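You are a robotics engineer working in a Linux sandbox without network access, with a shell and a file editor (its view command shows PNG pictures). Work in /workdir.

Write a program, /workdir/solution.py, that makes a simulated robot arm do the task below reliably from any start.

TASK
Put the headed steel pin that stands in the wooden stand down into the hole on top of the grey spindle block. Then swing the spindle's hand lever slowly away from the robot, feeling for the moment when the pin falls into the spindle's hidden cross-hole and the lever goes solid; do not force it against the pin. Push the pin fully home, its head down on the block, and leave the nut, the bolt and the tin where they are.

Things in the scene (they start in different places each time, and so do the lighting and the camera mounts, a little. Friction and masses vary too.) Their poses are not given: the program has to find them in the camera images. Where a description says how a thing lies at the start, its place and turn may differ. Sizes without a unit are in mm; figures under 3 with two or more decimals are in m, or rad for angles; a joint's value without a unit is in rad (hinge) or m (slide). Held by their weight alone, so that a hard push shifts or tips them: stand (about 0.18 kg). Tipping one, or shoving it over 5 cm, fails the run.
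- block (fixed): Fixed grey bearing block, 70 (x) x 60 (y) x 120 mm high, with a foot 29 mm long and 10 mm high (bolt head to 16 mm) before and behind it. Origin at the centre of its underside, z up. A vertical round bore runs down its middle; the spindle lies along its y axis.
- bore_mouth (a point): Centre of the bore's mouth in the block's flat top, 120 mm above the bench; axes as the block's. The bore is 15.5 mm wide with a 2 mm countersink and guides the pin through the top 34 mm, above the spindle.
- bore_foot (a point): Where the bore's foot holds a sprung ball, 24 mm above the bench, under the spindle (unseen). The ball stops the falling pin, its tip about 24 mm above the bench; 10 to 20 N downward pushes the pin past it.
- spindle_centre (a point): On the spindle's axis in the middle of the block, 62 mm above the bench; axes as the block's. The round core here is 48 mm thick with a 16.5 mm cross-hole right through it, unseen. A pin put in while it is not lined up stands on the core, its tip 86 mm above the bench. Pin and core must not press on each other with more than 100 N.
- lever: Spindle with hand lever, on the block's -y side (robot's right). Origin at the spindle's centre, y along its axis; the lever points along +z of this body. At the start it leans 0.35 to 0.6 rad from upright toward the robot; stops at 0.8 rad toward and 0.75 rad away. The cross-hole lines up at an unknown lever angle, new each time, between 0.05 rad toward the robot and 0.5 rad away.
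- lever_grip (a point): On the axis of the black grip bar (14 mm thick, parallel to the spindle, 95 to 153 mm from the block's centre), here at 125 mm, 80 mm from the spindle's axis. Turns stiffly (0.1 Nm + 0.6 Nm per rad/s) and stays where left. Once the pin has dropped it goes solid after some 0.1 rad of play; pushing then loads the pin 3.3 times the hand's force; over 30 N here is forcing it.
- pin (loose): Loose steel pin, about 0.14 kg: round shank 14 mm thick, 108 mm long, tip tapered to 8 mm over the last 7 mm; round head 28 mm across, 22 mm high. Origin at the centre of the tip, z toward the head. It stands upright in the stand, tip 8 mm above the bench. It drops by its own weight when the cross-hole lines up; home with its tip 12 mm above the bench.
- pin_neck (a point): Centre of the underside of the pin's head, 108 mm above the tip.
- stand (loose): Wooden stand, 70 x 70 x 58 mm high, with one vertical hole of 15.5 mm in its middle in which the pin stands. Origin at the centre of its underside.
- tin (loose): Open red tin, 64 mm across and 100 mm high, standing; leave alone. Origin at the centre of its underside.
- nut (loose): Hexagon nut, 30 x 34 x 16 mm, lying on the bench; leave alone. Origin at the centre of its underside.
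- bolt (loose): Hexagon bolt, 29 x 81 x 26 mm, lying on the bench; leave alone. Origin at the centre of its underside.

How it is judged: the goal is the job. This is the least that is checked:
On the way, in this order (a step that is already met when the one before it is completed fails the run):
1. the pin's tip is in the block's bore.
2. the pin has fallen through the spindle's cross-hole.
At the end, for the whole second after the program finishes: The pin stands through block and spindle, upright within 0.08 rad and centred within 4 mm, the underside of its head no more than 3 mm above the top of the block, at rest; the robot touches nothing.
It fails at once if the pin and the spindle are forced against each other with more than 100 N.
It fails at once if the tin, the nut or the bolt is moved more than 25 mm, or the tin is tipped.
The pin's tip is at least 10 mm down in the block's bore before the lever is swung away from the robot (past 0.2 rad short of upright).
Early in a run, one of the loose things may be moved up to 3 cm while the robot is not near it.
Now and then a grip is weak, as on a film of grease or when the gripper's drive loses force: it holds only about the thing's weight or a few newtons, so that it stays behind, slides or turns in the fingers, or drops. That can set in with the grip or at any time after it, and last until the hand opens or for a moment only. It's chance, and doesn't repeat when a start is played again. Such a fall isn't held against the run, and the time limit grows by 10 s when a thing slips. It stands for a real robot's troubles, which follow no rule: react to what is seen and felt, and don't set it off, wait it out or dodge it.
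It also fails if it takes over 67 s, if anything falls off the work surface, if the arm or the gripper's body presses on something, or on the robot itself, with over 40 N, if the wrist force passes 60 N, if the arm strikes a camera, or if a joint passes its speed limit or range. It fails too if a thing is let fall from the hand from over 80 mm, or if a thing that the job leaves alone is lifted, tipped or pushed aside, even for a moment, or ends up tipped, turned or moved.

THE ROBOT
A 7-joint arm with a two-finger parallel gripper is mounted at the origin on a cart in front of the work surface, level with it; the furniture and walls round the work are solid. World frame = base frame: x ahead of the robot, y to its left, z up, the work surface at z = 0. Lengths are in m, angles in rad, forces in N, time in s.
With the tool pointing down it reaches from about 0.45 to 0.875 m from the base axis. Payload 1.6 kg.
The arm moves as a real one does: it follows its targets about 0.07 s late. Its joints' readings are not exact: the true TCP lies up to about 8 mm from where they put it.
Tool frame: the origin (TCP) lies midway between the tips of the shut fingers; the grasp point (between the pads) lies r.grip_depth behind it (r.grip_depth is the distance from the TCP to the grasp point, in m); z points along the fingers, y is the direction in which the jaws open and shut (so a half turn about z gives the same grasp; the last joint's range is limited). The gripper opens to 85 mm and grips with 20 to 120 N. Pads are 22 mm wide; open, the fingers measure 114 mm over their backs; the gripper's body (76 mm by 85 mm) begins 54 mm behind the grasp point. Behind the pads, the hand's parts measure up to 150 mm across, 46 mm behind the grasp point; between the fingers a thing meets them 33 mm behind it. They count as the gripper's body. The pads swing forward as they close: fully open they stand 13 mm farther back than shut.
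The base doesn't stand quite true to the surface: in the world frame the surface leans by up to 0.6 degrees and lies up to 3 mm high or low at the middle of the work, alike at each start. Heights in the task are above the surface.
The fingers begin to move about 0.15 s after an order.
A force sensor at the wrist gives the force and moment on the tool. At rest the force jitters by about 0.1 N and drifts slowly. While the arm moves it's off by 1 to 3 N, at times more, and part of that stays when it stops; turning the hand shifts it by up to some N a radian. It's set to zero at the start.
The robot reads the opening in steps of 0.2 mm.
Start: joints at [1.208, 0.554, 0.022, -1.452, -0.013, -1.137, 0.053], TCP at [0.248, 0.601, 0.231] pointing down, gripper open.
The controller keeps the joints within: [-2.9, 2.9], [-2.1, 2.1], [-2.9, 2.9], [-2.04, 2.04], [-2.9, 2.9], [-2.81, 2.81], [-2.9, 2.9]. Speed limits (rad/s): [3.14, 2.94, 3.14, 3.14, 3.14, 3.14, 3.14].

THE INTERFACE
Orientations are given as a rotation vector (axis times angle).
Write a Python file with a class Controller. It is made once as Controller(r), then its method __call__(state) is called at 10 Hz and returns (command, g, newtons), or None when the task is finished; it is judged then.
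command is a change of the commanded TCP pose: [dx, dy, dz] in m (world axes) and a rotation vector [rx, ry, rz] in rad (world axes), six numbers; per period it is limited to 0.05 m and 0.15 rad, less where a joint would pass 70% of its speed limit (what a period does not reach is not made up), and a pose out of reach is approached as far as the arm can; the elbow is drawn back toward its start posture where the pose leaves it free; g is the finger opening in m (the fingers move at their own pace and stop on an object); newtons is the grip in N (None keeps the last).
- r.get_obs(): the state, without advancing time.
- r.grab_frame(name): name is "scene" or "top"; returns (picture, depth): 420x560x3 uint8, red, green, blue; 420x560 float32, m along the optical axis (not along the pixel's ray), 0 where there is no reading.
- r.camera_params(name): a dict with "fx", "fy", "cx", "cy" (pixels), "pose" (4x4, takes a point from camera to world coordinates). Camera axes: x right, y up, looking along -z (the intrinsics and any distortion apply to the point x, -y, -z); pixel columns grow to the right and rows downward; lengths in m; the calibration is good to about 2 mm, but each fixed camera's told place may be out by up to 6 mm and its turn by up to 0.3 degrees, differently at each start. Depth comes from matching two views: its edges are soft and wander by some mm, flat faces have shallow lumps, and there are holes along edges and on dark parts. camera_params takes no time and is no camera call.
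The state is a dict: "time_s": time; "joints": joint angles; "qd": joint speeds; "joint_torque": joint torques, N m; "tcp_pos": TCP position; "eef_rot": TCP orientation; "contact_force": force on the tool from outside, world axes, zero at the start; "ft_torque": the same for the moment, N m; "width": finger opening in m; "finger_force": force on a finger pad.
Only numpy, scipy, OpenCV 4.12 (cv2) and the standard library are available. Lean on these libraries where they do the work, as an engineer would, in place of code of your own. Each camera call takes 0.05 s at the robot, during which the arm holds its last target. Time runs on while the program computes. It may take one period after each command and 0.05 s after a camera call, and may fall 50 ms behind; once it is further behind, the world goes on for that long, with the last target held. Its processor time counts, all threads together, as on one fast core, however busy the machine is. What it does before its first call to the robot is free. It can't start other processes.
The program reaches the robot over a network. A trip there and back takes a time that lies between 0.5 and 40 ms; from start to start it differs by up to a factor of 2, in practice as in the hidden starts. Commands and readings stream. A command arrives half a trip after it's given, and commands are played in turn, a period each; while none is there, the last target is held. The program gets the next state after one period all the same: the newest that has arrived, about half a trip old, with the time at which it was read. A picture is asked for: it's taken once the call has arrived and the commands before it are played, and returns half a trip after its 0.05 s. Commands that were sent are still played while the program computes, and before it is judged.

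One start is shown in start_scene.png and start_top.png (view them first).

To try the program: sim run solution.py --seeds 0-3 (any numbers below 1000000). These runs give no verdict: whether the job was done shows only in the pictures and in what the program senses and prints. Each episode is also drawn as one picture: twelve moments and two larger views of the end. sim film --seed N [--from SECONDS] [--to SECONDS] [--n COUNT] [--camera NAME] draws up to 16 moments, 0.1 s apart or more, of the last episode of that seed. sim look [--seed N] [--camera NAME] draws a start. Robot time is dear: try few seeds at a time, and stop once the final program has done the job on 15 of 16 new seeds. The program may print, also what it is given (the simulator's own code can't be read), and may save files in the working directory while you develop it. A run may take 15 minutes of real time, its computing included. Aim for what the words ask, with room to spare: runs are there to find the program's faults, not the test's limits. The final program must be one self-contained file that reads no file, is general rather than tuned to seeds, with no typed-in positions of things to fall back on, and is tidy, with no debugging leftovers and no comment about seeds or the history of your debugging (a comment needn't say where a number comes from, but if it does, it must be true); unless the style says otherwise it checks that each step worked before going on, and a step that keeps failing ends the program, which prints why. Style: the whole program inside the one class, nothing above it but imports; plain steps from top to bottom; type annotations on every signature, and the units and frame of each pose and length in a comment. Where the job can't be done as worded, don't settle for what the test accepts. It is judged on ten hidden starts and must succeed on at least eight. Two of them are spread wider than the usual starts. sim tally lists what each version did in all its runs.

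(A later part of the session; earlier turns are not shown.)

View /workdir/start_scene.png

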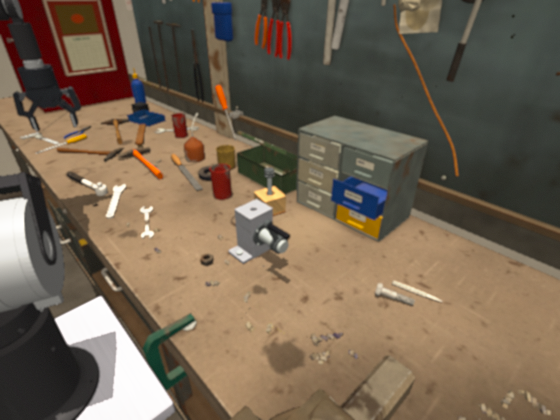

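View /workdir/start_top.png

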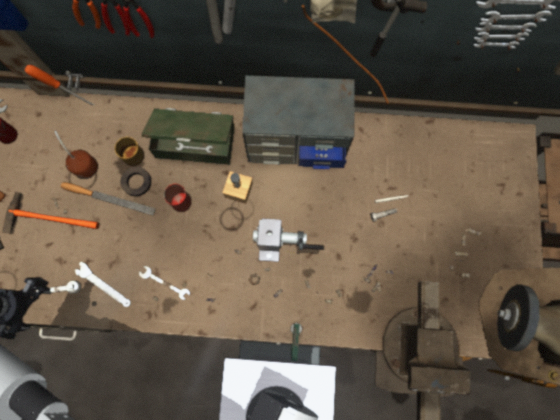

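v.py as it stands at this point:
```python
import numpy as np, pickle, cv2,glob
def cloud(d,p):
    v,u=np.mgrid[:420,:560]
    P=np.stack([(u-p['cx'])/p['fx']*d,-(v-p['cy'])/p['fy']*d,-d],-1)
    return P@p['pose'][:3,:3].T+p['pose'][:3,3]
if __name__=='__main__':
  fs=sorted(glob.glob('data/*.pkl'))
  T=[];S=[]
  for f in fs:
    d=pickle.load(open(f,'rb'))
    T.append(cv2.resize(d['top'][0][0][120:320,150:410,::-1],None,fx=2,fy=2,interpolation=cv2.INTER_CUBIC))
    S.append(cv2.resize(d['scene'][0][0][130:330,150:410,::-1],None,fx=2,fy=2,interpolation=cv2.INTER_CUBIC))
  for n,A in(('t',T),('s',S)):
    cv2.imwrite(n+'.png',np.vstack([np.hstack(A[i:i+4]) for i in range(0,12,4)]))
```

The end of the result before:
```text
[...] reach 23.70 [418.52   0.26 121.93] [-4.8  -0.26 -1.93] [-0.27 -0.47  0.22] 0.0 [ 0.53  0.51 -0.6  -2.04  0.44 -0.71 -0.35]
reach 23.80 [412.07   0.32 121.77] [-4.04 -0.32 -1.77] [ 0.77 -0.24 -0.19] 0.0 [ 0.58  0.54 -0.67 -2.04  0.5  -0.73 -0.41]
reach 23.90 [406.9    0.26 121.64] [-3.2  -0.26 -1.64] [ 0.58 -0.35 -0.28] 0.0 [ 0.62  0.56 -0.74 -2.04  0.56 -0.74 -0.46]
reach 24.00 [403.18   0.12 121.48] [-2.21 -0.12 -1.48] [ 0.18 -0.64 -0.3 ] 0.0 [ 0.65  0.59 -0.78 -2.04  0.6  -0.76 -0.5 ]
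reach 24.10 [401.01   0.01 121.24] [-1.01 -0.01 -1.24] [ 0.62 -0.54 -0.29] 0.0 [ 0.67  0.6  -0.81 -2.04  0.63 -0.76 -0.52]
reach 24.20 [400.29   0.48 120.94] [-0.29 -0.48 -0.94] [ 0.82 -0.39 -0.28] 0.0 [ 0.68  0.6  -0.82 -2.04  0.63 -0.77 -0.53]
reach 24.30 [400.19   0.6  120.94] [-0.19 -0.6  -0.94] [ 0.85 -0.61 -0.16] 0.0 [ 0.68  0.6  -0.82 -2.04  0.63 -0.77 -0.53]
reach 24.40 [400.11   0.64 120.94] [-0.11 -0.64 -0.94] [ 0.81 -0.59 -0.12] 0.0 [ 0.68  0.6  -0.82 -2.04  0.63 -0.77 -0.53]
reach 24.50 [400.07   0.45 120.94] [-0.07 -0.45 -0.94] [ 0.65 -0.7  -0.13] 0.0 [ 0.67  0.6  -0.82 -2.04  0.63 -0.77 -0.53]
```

```bash
cd /workdir; cat > solution.py <<'E'
from collections.abc import Generator
from types import SimpleNamespace
from typing import Any

import cv2
import numpy as np
from scipy.spatial.transform import Rotation


class Controller:
    """Sets the pin in the block, swings the lever until the pin drops, and pushes the pin home.

    Units are m, rad, N and s. Frames:
      world   the robot's base frame, as its joint readings give it;
      camera  (x, y, height): world x and y as one camera reports them, and height above the bench;
      block   origin on the bench under the bore, z up the bore, the lever on the -y side.
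    Steps that take time are generators, which yield one command per period.
    """

    class Failure(Exception):
        """A step that cannot be completed; the message says why."""

    Command = tuple[np.ndarray, float, float]
    Steps = Generator[Command, None, Any]

    PERIOD = 0.1  # s
    X, Y, Z = np.eye(3)
    DOWN = Rotation.from_rotvec([np.pi, 0.0, 0.0])  # tool in the block frame: fingers down, jaws along y

    # Sizes in m; heights are above the bench.
    BLOCK_HALF = (0.035, 0.030)  # along block x and y
    BLOCK_TOP = 0.120
    CORE_TOP = 0.086
    SPINDLE_HEIGHT = 0.062
    TIP_ON_BALL = 0.024
    LEVER_RADIUS = 0.080
    BAR_RADIUS = 0.007
    STAND_HALF = (0.035, 0.035)
    STAND_TOP = 0.058
    TIP_IN_STAND = 0.008
    PIN_LENGTH = 0.130
    HEAD_HEIGHT = 0.022
    HEAD_WIDTH = 0.028
    PAD_HALF_WIDTH = 0.011  # from the TCP along tool x
    FINGERTIP_THICKNESS = 0.0118  # from the TCP along tool y, fingers shut
    GRASP_ABOVE_TIP = 0.098  # from the pin's tip up to the TCP
    OPENING = 0.060  # between the pads, before a grasp and after a release

    def __init__(self, r: Any) -> None:
        self.r = r
        self.state = r.get_obs()
        self.target = np.array(self.state["tcp_pos"])  # commanded TCP position, world, m
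        self.turn = Rotation.from_rotvec(self.state["eef_rot"])  # commanded TCP orientation, world
        self.opening = 0.0  # commanded finger opening, m
        self.grip = 20.0  # N
        self.force_zero = np.zeros(3)  # wrist reading with nothing touched, world axes, N
        self.origin = np.zeros(3)  # block frame's origin, world, m
        self.axes = Rotation.identity()  # block frame's orientation, world
        self.bore_seen = {}  # per camera: the bore's (x, y), camera frame, m
        self.steps = self.job()

    def __call__(self, state: dict) -> Command | None:
        self.state = state
        try:
            return next(self.steps, None)
        except self.Failure as failure:
            print(f"Stopped: {failure}")
            return None

    # ---------------------------------------------------------------- the job

    def job(self) -> Steps:
        top, scene = self.look("top"), self.look("scene")
        self.find_block(top, scene)
        lean = self.find_lever(top, scene)
        stand = self.find_stand(top)
        stand_in_scene = self.fit_stand(scene, stand)
        yield from self.touch_block()
        stand = yield from self.go_to_stand(stand, stand_in_scene)
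        tip = yield from self.take_pin(stand)
        yield from self.insert_pin(tip)
        yield from self.swing_lever(lean)
        yield from self.push_pin_home()
        print("Done: the pin is home.")

    def touch_block(self) -> Steps:
        """Touches the block's top and two sides, so that the block frame is exact for the arm."""
        over, beside, gap = self.BLOCK_TOP + 0.012, self.BLOCK_TOP - 0.008, 0.017  # m, block frame
        yield from self.move([0.0, 0.0, self.BLOCK_TOP + 0.060], then=[0.0, 0.0, self.BLOCK_TOP + 0.013])
        yield from self.touch_face(-self.Z, self.BLOCK_TOP, 0.030, 0.010)
        # The x face that lies farther from the limits of the arm's reach.
        side = -1.0 if np.hypot(*self.origin[:2]) > 0.53 else 1.0
        for outward, face in ((side * self.X, self.BLOCK_HALF[0] + self.PAD_HALF_WIDTH),
                              (self.Y, self.BLOCK_HALF[1] + self.FINGERTIP_THICKNESS)):
            start = outward * (face + gap)
            yield from self.move(self.tcp() * [1, 1, 0] + over * self.Z, then=start + over * self.Z)
            yield from self.move(start + beside * self.Z, guard=10.0)
            yield from self.touch_face(-outward, face, 2 * gap, 0.018)

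    def touch_face(self, direction: np.ndarray, face: float, reach: float, speed: float) -> Steps:
        """Moves the block frame so that the TCP meets the face `face` m out along -`direction`."""
        yield from self.tare()
        if not (yield from self.creep(direction, reach, speed, 3.0)):
            raise self.Failure("the fingers did not meet the block where the cameras saw it")
        error = self.tcp() @ direction + face  # m, along direction
        self.origin = self.origin + self.axes.apply(direction * error)
        print("touch", direction, round(error * 1e3, 1))
        yield self.command(self.aim() - 0.004 * direction)

    def go_to_stand(self, stand: np.ndarray, stand_in_scene: np.ndarray) -> Steps:
        """Hovers over the pin and checks that the stand is still there; returns its (x, y, yaw), top camera frame."""
        for _ in range(3):
            yield from self.move(self.tcp() * [1, 1, 0] + 0.170 * self.Z)
            self.opening = self.OPENING
            yield from self.move(self.from_camera("top", stand, 0.170))
            shift = np.linalg.norm((self.fit_stand(self.look("scene"), stand) - stand_in_scene)[:2])
            print("shift", round(shift * 1e3, 1))
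            if shift < 0.003:
                return stand
            yield from self.clear_view()
            stand = self.find_stand(self.look("top"))
            stand_in_scene = self.fit_stand(self.look("scene"), stand)
        raise self.Failure("the stand does not keep still")

    def clear_view(self) -> Steps:
        """Swings the arm to the left, out of both cameras' view of the work."""
        here = self.axes.apply(self.tcp()) + self.origin
        bearing = np.arctan2(here[1], here[0]) + 0.45
        aside = np.array([0.55 * np.cos(bearing), 0.55 * np.sin(bearing), 0.26])  # world, m
        yield from self.move(self.axes.inv().apply(aside - self.origin))

    def take_pin(self, stand: np.ndarray) -> Steps:
        """Grips the head and lifts the pin; returns its tip's offset from the TCP (block axes, m)."""
        tip = self.from_camera("top", stand, self.TIP_IN_STAND)
        yield from self.tare()
        yield from self.move(tip + self.GRASP_ABOVE_TIP * self.Z, guard=8.0)
        yield from self.fingers(0.0, 80.0)
        if not self.holding():
            raise self.Failure("missed the pin")
        offset = (tip - self.tcp()) * [1, 0, 1]
        yield from self.move(self.aim() + (self.BLOCK_TOP + 0.030 - self.TIP_IN_STAND) * self.Z)
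        if not self.holding():
            raise self.Failure("lost the pin lifting")
        return offset

    def insert_pin(self, tip: np.ndarray) -> Steps:
        """Lowers the pin into the bore until it stands on the core. `tip`: offset from the TCP, block axes, m."""
        yield from self.move((self.BLOCK_TOP + 0.030) * self.Z - tip)
        if not self.holding():
            raise self.Failure("lost the pin carrying")
        yield from self.tare()
        yield from self.move(self.aim() - (self.tcp() + tip) * [1, 1, 0] - 0.024 * self.Z, guard=5.0)
        yield from self.creep(-self.Z, 0.018, 0.012, 8.0, give=0.00015)
        yield from self.creep(-self.Z, 0.018, 0.025, 8.0, give=0.00015)
        yield from self.creep(-self.Z, 0.009, 0.008, 5.0, give=0.00015)
        print("tip", ((self.tcp() + tip) * 1e3).round(1))
        yield from self.fingers(self.OPENING, 20.0)
        yield from self.move(self.tcp() * [1, 1, 0] + (self.CORE_TOP + self.PIN_LENGTH + 0.030) * self.Z)
        print("head", self.head_height())

    def swing_lever(self, lean: float) -> Steps:
        """Pushes the grip bar along its arc with the shut fingers until the lever goes solid."""
        angle = lean - 0.15
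        self.opening = 0.0
        start = self.behind_bar(angle)
        yield from self.move(start * [1, 1, 0] + self.aim() * self.Z, then=start + 0.040 * self.Z)
        yield from self.move(start, guard=8.0)
        yield from self.tare()
        while self.force()[0] > -7.0:
            if angle > 0.72:
                raise self.Failure("the lever never went solid")
            angle += (0.30 if angle < -0.25 else 0.15) * self.PERIOD
            yield self.command(self.behind_bar(angle))
        print("solid", angle)
        yield self.command(self.behind_bar(angle - 0.06))
        yield from self.move(self.behind_bar(angle - 0.15), then=self.behind_bar(angle - 0.15) + 0.115 * self.Z)
        print("head", self.head_height())

    def behind_bar(self, angle: float) -> np.ndarray:
        """TCP (block frame, m) that touches the bar at `angle` rad from upright, positive away from the robot."""
        roll = self.BAR_RADIUS * angle  # the bar turns as it swings, and rolls on the fingers
        return np.array([self.LEVER_RADIUS * np.sin(angle) - self.BAR_RADIUS - self.PAD_HALF_WIDTH, -0.130,
                         self.SPINDLE_HEIGHT + self.LEVER_RADIUS * np.cos(angle) + roll - 0.014])

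    def push_pin_home(self) -> Steps:
        """Presses the head past the sprung ball until it is felt to sit on the block."""
        home = self.BLOCK_TOP + self.HEAD_HEIGHT
        yield from self.move([0.0, 0.0, 0.185])
        yield from self.move([0.0, 0.0, self.TIP_ON_BALL + self.PIN_LENGTH + 0.005], guard=8.0)
        yield from self.tare()
        yield from self.creep(-self.Z, self.tcp()[2] - home - 0.001, 0.007, 32.0)
        yield from self.creep(-self.Z, 0.005, 0.003, 22.0)
        print("home", (self.tcp()[2] - home) * 1e3, self.force())
        yield from self.move(self.aim() + 0.004 * self.Z)
        yield from self.wait(3)
        yield from self.creep(-self.Z, 0.008, 0.003, 1.5)
        print("again", (self.tcp()[2] - home) * 1e3, self.force())
        yield from self.move(self.aim() + 0.050 * self.Z)

    # ---------------------------------------------------------------- moving and feeling

    def tcp(self) -> np.ndarray:
        """Measured TCP position, block frame, m."""
        return self.axes.inv().apply(self.state["tcp_pos"] - self.origin)

    def aim(self) -> np.ndarray:
        """Commanded TCP position, block frame, m."""
        return self.axes.inv().apply(self.target - self.origin)

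    def force(self) -> np.ndarray:
        """Force on the tool since the last tare, block axes, N."""
        return self.axes.inv().apply(self.state["contact_force"] - self.force_zero)

    def holding(self) -> bool:
        """Whether the fingers are stopped by the pin's head."""
        return abs(self.state["width"] - self.HEAD_WIDTH) < 0.004

    def command(self, position: np.ndarray, turn: Rotation | None = None) -> Command:
        """One period's command to a TCP `position` (block frame, m) and `turn` (world; None keeps it)."""
        target = self.axes.apply(position) + self.origin
        turn = self.turn if turn is None else turn
        change = np.r_[target - self.target, (turn * self.turn.inv()).as_rotvec()]
        self.target, self.turn = target, turn
        return change, self.opening, self.grip

    def wait(self, periods: int) -> Steps:
        for _ in range(periods):
            yield self.command(self.aim())

    def tare(self) -> Steps:
        """Lets the arm settle and takes the wrist's reading as zero."""
        yield from self.wait(2)
        self.force_zero = np.array(self.state["contact_force"])

    def fingers(self, opening: float, grip: float) -> Steps:
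        """Orders an `opening` (m) and a `grip` (N), and waits until the fingers stand still."""
        self.opening, self.grip = opening, grip
        yield from self.wait(3)
        for _ in range(15):
            width = self.state["width"]
            yield from self.wait(1)
            if abs(self.state["width"] - width) < 0.0005:
                return

    def move(self, position: Any, then: Any = None, tool: Rotation = DOWN, guard: float = np.inf) -> Steps:
        """Moves smoothly to `position` and on to `then` (block frame, m), turning to `tool` (block frame).

        With a `guard` (N) the move is slower, and a change of force that large is a failure.
        """
        speed, acceleration = (0.45, 1.5) if np.isinf(guard) else (0.10, 0.6)  # m/s, m/s^2
        force = self.force()
        for goal in (position,) if then is None else (position, then):
            start, start_turn = self.aim(), self.turn
            way = np.asarray(goal) - start
            spin = (self.axes * tool * start_turn.inv()).as_rotvec()
            length = np.linalg.norm(way)
            duration = max(1.5 * length / speed, np.sqrt(6 * length / acceleration), 1.5 * np.linalg.norm(spin) / 1.3)
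            for time in np.linspace(0, 1, int(duration / self.PERIOD) + 2)[1:]:
                share = time * time * (3 - 2 * time)
                yield self.command(start + share * way, Rotation.from_rotvec(share * spin) * start_turn)
                if np.linalg.norm(self.force() - force) > guard:
                    yield self.command(self.tcp() - 0.003 * way / length)
                    raise self.Failure("the hand met something unexpected")

    def creep(self, direction: np.ndarray, reach: float, speed: float, limit: float, give: float = 0.0) -> Steps:
        """Moves up to `reach` m along `direction` (block axes); returns whether it met `limit` N.

        Sideways it gives way by `give` m per N and period.
        """
        periods = max(1, round(reach / (speed * self.PERIOD)))
        for _ in range(periods):
            force = self.force()
            if -force @ direction > limit:
                return True
            sideways = force - (force @ direction) * direction
            sideways *= max(0.0, 1 - 1.0 / (np.linalg.norm(sideways) + 1e-9))
            yield self.command(self.aim() + direction * reach / periods + give * sideways)
        return -self.force() @ direction > limit

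    # ---------------------------------------------------------------- seeing

    def look(self, name: str) -> SimpleNamespace:
        """Averages a few frames into a view: colour, each pixel's point (camera frame, m), the bench's plane."""
        pictures, depths = map(np.array, zip(*(self.r.grab_frame(name) for _ in range(3))))
        lens = self.r.camera_params(name)
        count = (depths > 0).sum(0)
        depth = np.where(count > 1, depths.sum(0) / np.maximum(count, 1), np.nan)
        row, column = np.indices(depth.shape)
        points = np.dstack([(column - lens["cx"]) / lens["fx"] * depth, (lens["cy"] - row) / lens["fy"] * depth, -depth])
        points = points @ lens["pose"][:3, :3].T + lens["pose"][:3, 3]
        bench = points[::3, ::3].reshape(-1, 3)
        bench = bench[self.in_reach(bench) & (abs(bench[:, 2]) < 0.03)]
        terms, flat = np.c_[bench[:, :2], np.ones(len(bench))], slice(None)
        for tolerance in (0.012, 0.006, 0.004, 0.004):
            plane = np.linalg.lstsq(terms[flat], bench[flat, 2], rcond=None)[0]  # z = plane . (x, y, 1)
            flat = abs(terms @ plane - bench[:, 2]) < tolerance
        points[..., 2] -= points[..., :2] @ plane[:2] + plane[2]
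        return SimpleNamespace(colour=pictures.mean(0, dtype=np.float32), points=points, plane=plane, lens=lens)

    @staticmethod
    def in_reach(points: np.ndarray) -> np.ndarray:
        """Which `points` (world or camera frame, m) lie ahead of the robot, within its reach."""
        radius = np.hypot(points[..., 0], points[..., 1])
        return (radius > 0.35) & (radius < 0.875) & (points[..., 0] > 0.25)

    @staticmethod
    def colour_at(view: SimpleNamespace, xy: np.ndarray, height: Any) -> np.ndarray:
        """Colours at an (n, m, 2) array of places `xy` at `height` (camera frame, m)."""
        lens = view.lens
        world = np.dstack([xy, height + xy @ view.plane[:2] + view.plane[2]])
        x, y, z = np.moveaxis((world - lens["pose"][:3, 3]) @ lens["pose"][:3, :3], -1, 0)
        column, row = lens["cx"] - lens["fx"] * x / z, lens["cy"] + lens["fy"] * y / z
        return cv2.remap(view.colour, column.astype(np.float32), row.astype(np.float32), cv2.INTER_CUBIC)

    @staticmethod
    def placed(poses: np.ndarray, local: np.ndarray) -> np.ndarray:
        """The (m, 2) `local` points (m) under each of n `poses` (x, y, yaw), as an (n, m, 2) array."""
        x, y, yaw = poses.T[..., None]
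        cos, sin = np.cos(yaw), np.sin(yaw)
        return np.dstack([x + cos * local[:, 0] - sin * local[:, 1], y + sin * local[:, 0] + cos * local[:, 1]])

    def flat_tops(self, view: SimpleNamespace, height: float) -> list[tuple[np.ndarray, np.ndarray]]:
        """Centre (camera frame, m) and colour of each hand-sized patch at `height` m."""
        level = (abs(view.points[..., 2] - height) < 0.013) & self.in_reach(view.points)
        level = cv2.morphologyEx(level.astype(np.uint8), cv2.MORPH_CLOSE, np.ones((2, 2)))
        count, labels = cv2.connectedComponents(cv2.morphologyEx(level, cv2.MORPH_OPEN, np.ones((7, 7))))
        tops = []
        for label in range(1, count):
            patch = (labels == label) & np.isfinite(view.points[..., 2])
            centre, sides, _ = cv2.minAreaRect(view.points[patch][:, :2].astype(np.float32))
            if min(sides) > 0.035 and max(sides) < 0.105:
                tops.append((np.array(centre), np.median(view.colour[patch], axis=0)))
        return tops

    def fit_rectangle(self, view: SimpleNamespace, guess: np.ndarray, half: tuple[float, float], height: float,
                      spread: float, yaw_spread: float) -> tuple[np.ndarray, float]:
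        """Lays a level rectangle on the colour edges, within `spread` m and `yaw_spread` rad of `guess`.

        Returns its (x, y, yaw) in the camera frame, and how strong the edges under it are.
        """
        normals = np.repeat([[1, 0], [0, 1], [-1, 0], [0, -1]], 9, axis=0)
        rim = (normals + np.tile(np.linspace(-0.8, 0.8, 9), 4)[:, None] * normals[:, ::-1]) * half
        pose = np.array(guess)
        for span, step, yaw_span, yaw_step in ((spread, 0.003, yaw_spread, 0.12), (0.003, 0.001, 0.09, 0.03),
                                               (0.0009, 0.0003, 0.024, 0.008)):
            shifts = np.arange(-span, span + step / 2, step)
            yaws = np.arange(-yaw_span, yaw_span + yaw_step / 2, yaw_step)
            poses = pose + np.stack(np.meshgrid(shifts, shifts, yaws), -1).reshape(-1, 3)
            inner, outer = (self.colour_at(view, self.placed(poses, rim + side * normals), height)
                            for side in (-0.002, 0.002))
            strength = np.sqrt(np.linalg.norm(inner - outer, axis=-1)).mean(1)
            pose = poses[strength.argmax()]
        return pose, strength.max()

    def find_block(self, top: SimpleNamespace, scene: SimpleNamespace) -> None:
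        """Sets the block frame from both cameras."""
        fits = [self.fit_rectangle(top, np.r_[centre, 0.0], self.BLOCK_HALF, self.BLOCK_TOP, 0.012, 0.72)
                for centre, colour in self.flat_tops(top, self.BLOCK_TOP) if np.ptp(colour) < 0.25 * colour.max()]
        if not fits:
            raise self.Failure("the block is not to be seen")
        from_top, _ = max(fits, key=lambda fit: fit[1])
        from_scene, _ = self.fit_rectangle(scene, from_top, self.BLOCK_HALF, self.BLOCK_TOP, 0.018, 0.0)
        self.bore_seen = {"top": from_top, "scene": from_scene}
        x, y, yaw = (from_top + from_scene) / 2
        plane = (top.plane + scene.plane) / 2
        self.axes = Rotation.from_rotvec([plane[1], -plane[0], 0.0]) * Rotation.from_rotvec([0.0, 0.0, yaw])
        self.origin = np.array([x, y, plane @ [x, y, 1]]) + self.BLOCK_TOP * (self.Z - self.axes.apply(self.Z))

    def find_lever(self, top: SimpleNamespace, scene: SimpleNamespace) -> float:
        """The lever's angle from upright (rad, negative toward the robot) that puts its bar on the blackest pixels."""
        angles, along = np.meshgrid(np.arange(-0.8, 0.0, 0.01), np.linspace(-0.145, -0.100, 10), indexing="ij")
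        bars = np.c_[self.LEVER_RADIUS * np.sin(angles).ravel(), along.ravel()]  # block x and y, m
        heights = self.SPINDLE_HEIGHT + self.LEVER_RADIUS * np.cos(angles)
        brightness = sum(
            self.colour_at(view, self.placed(self.bore_seen[name][None], bars).reshape(*angles.shape, 2), heights)
            for name, view in (("top", top), ("scene", scene))).mean((1, 2))
        print("lever", angles[brightness.argmin(), 0], brightness.min(), np.median(brightness))
        return angles[brightness.argmin(), 0]

    def find_stand(self, top: SimpleNamespace) -> np.ndarray:
        """The stand's (x, y, yaw) in the top camera's frame (m, rad): the palest wood-coloured top at its height."""
        tops = [(centre, colour) for centre, colour in self.flat_tops(top, self.STAND_TOP)
                if colour[0] > 1.2 * colour[2] and colour[1] > 0.7 * colour[0]]
        if not tops:
            raise self.Failure("the stand is not to be seen")
        centre, _ = max(tops, key=lambda patch: patch[1].sum())
        return self.fit_rectangle(top, np.r_[centre, 0.0], self.STAND_HALF, self.STAND_TOP, 0.018, 0.78)[0]

    def fit_stand(self, scene: SimpleNamespace, stand: np.ndarray) -> np.ndarray:
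        """The stand's (x, y, yaw) in the scene camera's frame, near `stand` in the top camera's (m, rad)."""
        guess = stand + (self.bore_seen["scene"] - self.bore_seen["top"]) * [1, 1, 0]
        return self.fit_rectangle(scene, guess, self.STAND_HALF, self.STAND_TOP, 0.036, 0.0)[0]

    def from_camera(self, name: str, place: np.ndarray, height: float) -> np.ndarray:
        """The point at `height` m on the upright through `place` (x, y in a camera's frame), block frame, m."""
        return self.axes.inv().apply(np.r_[place[:2] - self.bore_seen[name][:2], 0.0]) * [1, 1, 0] + height * self.Z

    def head_height(self) -> float:
        """Height (m) of the pin's head over the bore as the scene camera sees it; zero if nothing is there."""
        points = self.look("scene").points.reshape(-1, 3)
        near = np.linalg.norm(points[:, :2] - self.bore_seen["scene"][:2], axis=1) < 0.022
        heights = points[near & (points[:, 2] > self.BLOCK_TOP + 0.010) & (points[:, 2] < 0.228), 2]
        print(len(heights))
        return np.percentile(heights, 90) if len(heights) > 15 else 0.0
E
cat > wrap.py <<'E'


import pickle as _pk, hashlib as _h, os as _os
_Base = Controller
class Controller(_Base):
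    def __init__(self, r):
        self._id = _h.md5(r.camera_params('top')['pose'].tobytes()).hexdigest()[:6]
        self._f = open('/workdir/logs/%s.pkl' % self._id, 'wb'); self._n = 0
        print('id', self._id)
        super().__init__(r)
    def look(self, name):
        v = super().look(name); self._n += 1
        np.savez('/workdir/logs/%s_%02d_%s.npz' % (self._id, self._n, name), colour=v.colour.astype('f2'), points=v.points.astype('f4'), plane=v.plane, **v.lens)
        return v
    def __call__(self, s):
        c = super().__call__(s)
        g = self.steps; names = []
        while g is not None and getattr(g, 'gi_frame', None): names.append(g.gi_code.co_name); g = g.gi_yieldfrom
        _pk.dump(dict(s, tag='/'.join(names[1:]), tcp=self.tcp(), aim=self.aim(), f=self.force()), self._f); self._f.flush()
        return c
E
cat > run.sh <<'E'
cat solution.py wrap.py > dev.py; sim run dev.py --seeds $1
E
cat > lg.py <<'E'
import pickle,sys,numpy as np
np.set_printoptions(precision=1,suppress=True,linewidth=200,sign=' ',floatmode='fixed')
def load(i):
    f=open('/workdir/logs/%s.pkl'%i,'rb');L=[]
    try:
        while 1:L.append(pickle.load(f))
    except EOFError:return L
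if __name__=='__main__':
  a,b=(float(sys.argv[2]),float(sys.argv[3])) if len(sys.argv)>2 else (0,99)
  for l in load(sys.argv[1]):
    if a<=l['time_s']<=b:print('%.1f'%l['time_s'],l['tag'],l['tcp']*1e3,(l['aim']-l['tcp'])*1e3,l['f'],'w%.1f ff%.1f'%(l['width']*1e3,l['finger_force']))
E
cat > off.py <<'E'
import pickle,glob,time,numpy as np
from solution import Controller
np.set_printoptions(precision=4,suppress=True,linewidth=200)
class R:
    def __init__(s,d):s.d=d;s.i=0
    def get_obs(s):return s.d['s']
    def grab_frame(s,n):s.i+=1;return s.d[n][s.i%4]
    def camera_params(s,n):return s.d[n+'_p']
for f in sorted(glob.glob('data/*.pkl')):
    c=Controller(R(pickle.load(open(f,'rb'))));t=time.process_time()
    T,S=c.look('top'),c.look('scene');t1=time.process_time();c.find_block(T,S);l=c.find_lever(T,S);s=c.find_stand(T);s2=c.fit_stand(S,s)
    print(f,c.bore_seen['top'],c.bore_seen['scene']-c.bore_seen['top'],s,s2-s,'%.2f %.2f'%(t1-t,time.process_time()-t1))
E
python3 off.py && bash run.sh 0
```

```text
lever -0.44999999999999973 65.33074 228.67056
data/000.pkl [ 0.6244  0.0095 -0.136 ] [ 0.0083 -0.0054 -0.022 ] [ 0.5977  0.3219 -0.232 ] [ 0.0083 -0.0007 -0.006 ] 0.36 0.08
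lever -0.5299999999999998 90.67465 233.68073
data/001.pkl [ 0.6424  0.0282 -0.172 ] [-0.0067 -0.0046  0.008 ] [0.5665 0.1984 0.12  ] [-0.0071 -0.0056  0.    ] 0.41 0.07
lever -0.47999999999999976 70.26447 249.87885
data/002.pkl [ 0.5906 -0.0467 -0.142 ] [-0.0033  0.005  -0.022 ] [0.5648 0.2878 0.412 ] [-0.008   0.0093  0.052 ] 0.48 0.08
lever -0.5999999999999999 87.545845 260.6893
data/003.pkl [ 0.5903  0.0227 -0.09  ] [0.0007 0.0087 0.    ] [ 0.4565  0.2973 -0.052 ] [ 0.0003  0.0034 -0.014 ] 0.19 0.07
lever -0.3999999999999997 80.49325 277.5269
data/004.pkl [0.502  0.0401 0.33  ] [ 0.0046  0.0043 -0.024 ] [ 0.601   0.2679 -0.12  ] [0.0013 0.0033 0.008 ] 0.26 0.08
lever -0.6099999999999999 97.20605 294.71927
data/005.pkl [0.5561 0.0978 0.134 ] [ 0.0007  0.002  -0.008 ] [0.4325 0.3312 0.382 ] [-0.0003 -0.0014 -0.008 ] 0.26 0.07
lever -0.36999999999999966 105.87588 277.02264
data/006.pkl [0.5479 0.071  0.022 ] [-0.001   0.0023 -0.038 ] [ 0.503   0.2879 -0.502 ] [-0.001   0.0007  0.022 ] 0.37 0.07
lever -0.4199999999999997 83.43876 194.0155
data/007.pkl [0.5536 0.1593 0.226 ] [ 0.      0.0033 -0.03  ] [0.4754 0.4035 0.21  ] [-0.0019 -0.0006 -0.046 ] 0.11 0.07
lever -0.44999999999999973 72.70011 286.4172
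data/008.pkl [0.504  0.0869 0.218 ] [-0.0106  0.0034  0.006 ] [ 0.5142  0.351  -0.022 ] [-0.0096  0.0007 -0.008 ] 0.40 0.08
lever -0.08999999999999941 88.71892 95.73227
data/009.pkl [ 0.3085 -0.3897  0.03  ] [ 0.0117 -0.002  -0.014 ] [ 0.6086  0.2224 -0.592 ] [ 0.0028 -0.0019  0.03  ] 0.22 0.09
lever -0.4999999999999998 104.714554 268.83493
data/010.pkl [ 0.5051 -0.1219 -0.134 ] [-0.003  -0.0013  0.014 ] [0.5632 0.235  0.098 ] [-0.0017 -0.0046 -0.06  ] 0.37 0.11
lever -0.5299999999999998 56.85897 219.08182
data/011.pkl [0.5347 0.1004 0.284 ] [ 0.0017 -0.001  -0.008 ] [0.5141 0.2278 0.06  ] [0.003 0.    0.03 ] 0.20 0.08
seed 0: ran (21.83 s, 0.34 s of it while the program computed)
  peaks (forces smoothed over 0.04 s; joint_speed as a share of its limit): {'wrist_N': 11.28, 'joint_speed': 0.22}
  printed:
    id f00cc5
    lever -0.5399999999999998 90.05367 233.49251
    touch [-0. -0. -1.] 9.4
    touch [1. 0. 0.] -1.7
    touch [-0. -1. -0.] -8.7
    shift 10.1
    shift 6.7
    shift 10.0
    Stopped: the stand does not keep still
seed 0 drawn, picture: /workdir/pics/film_15_0.png
1 run
```

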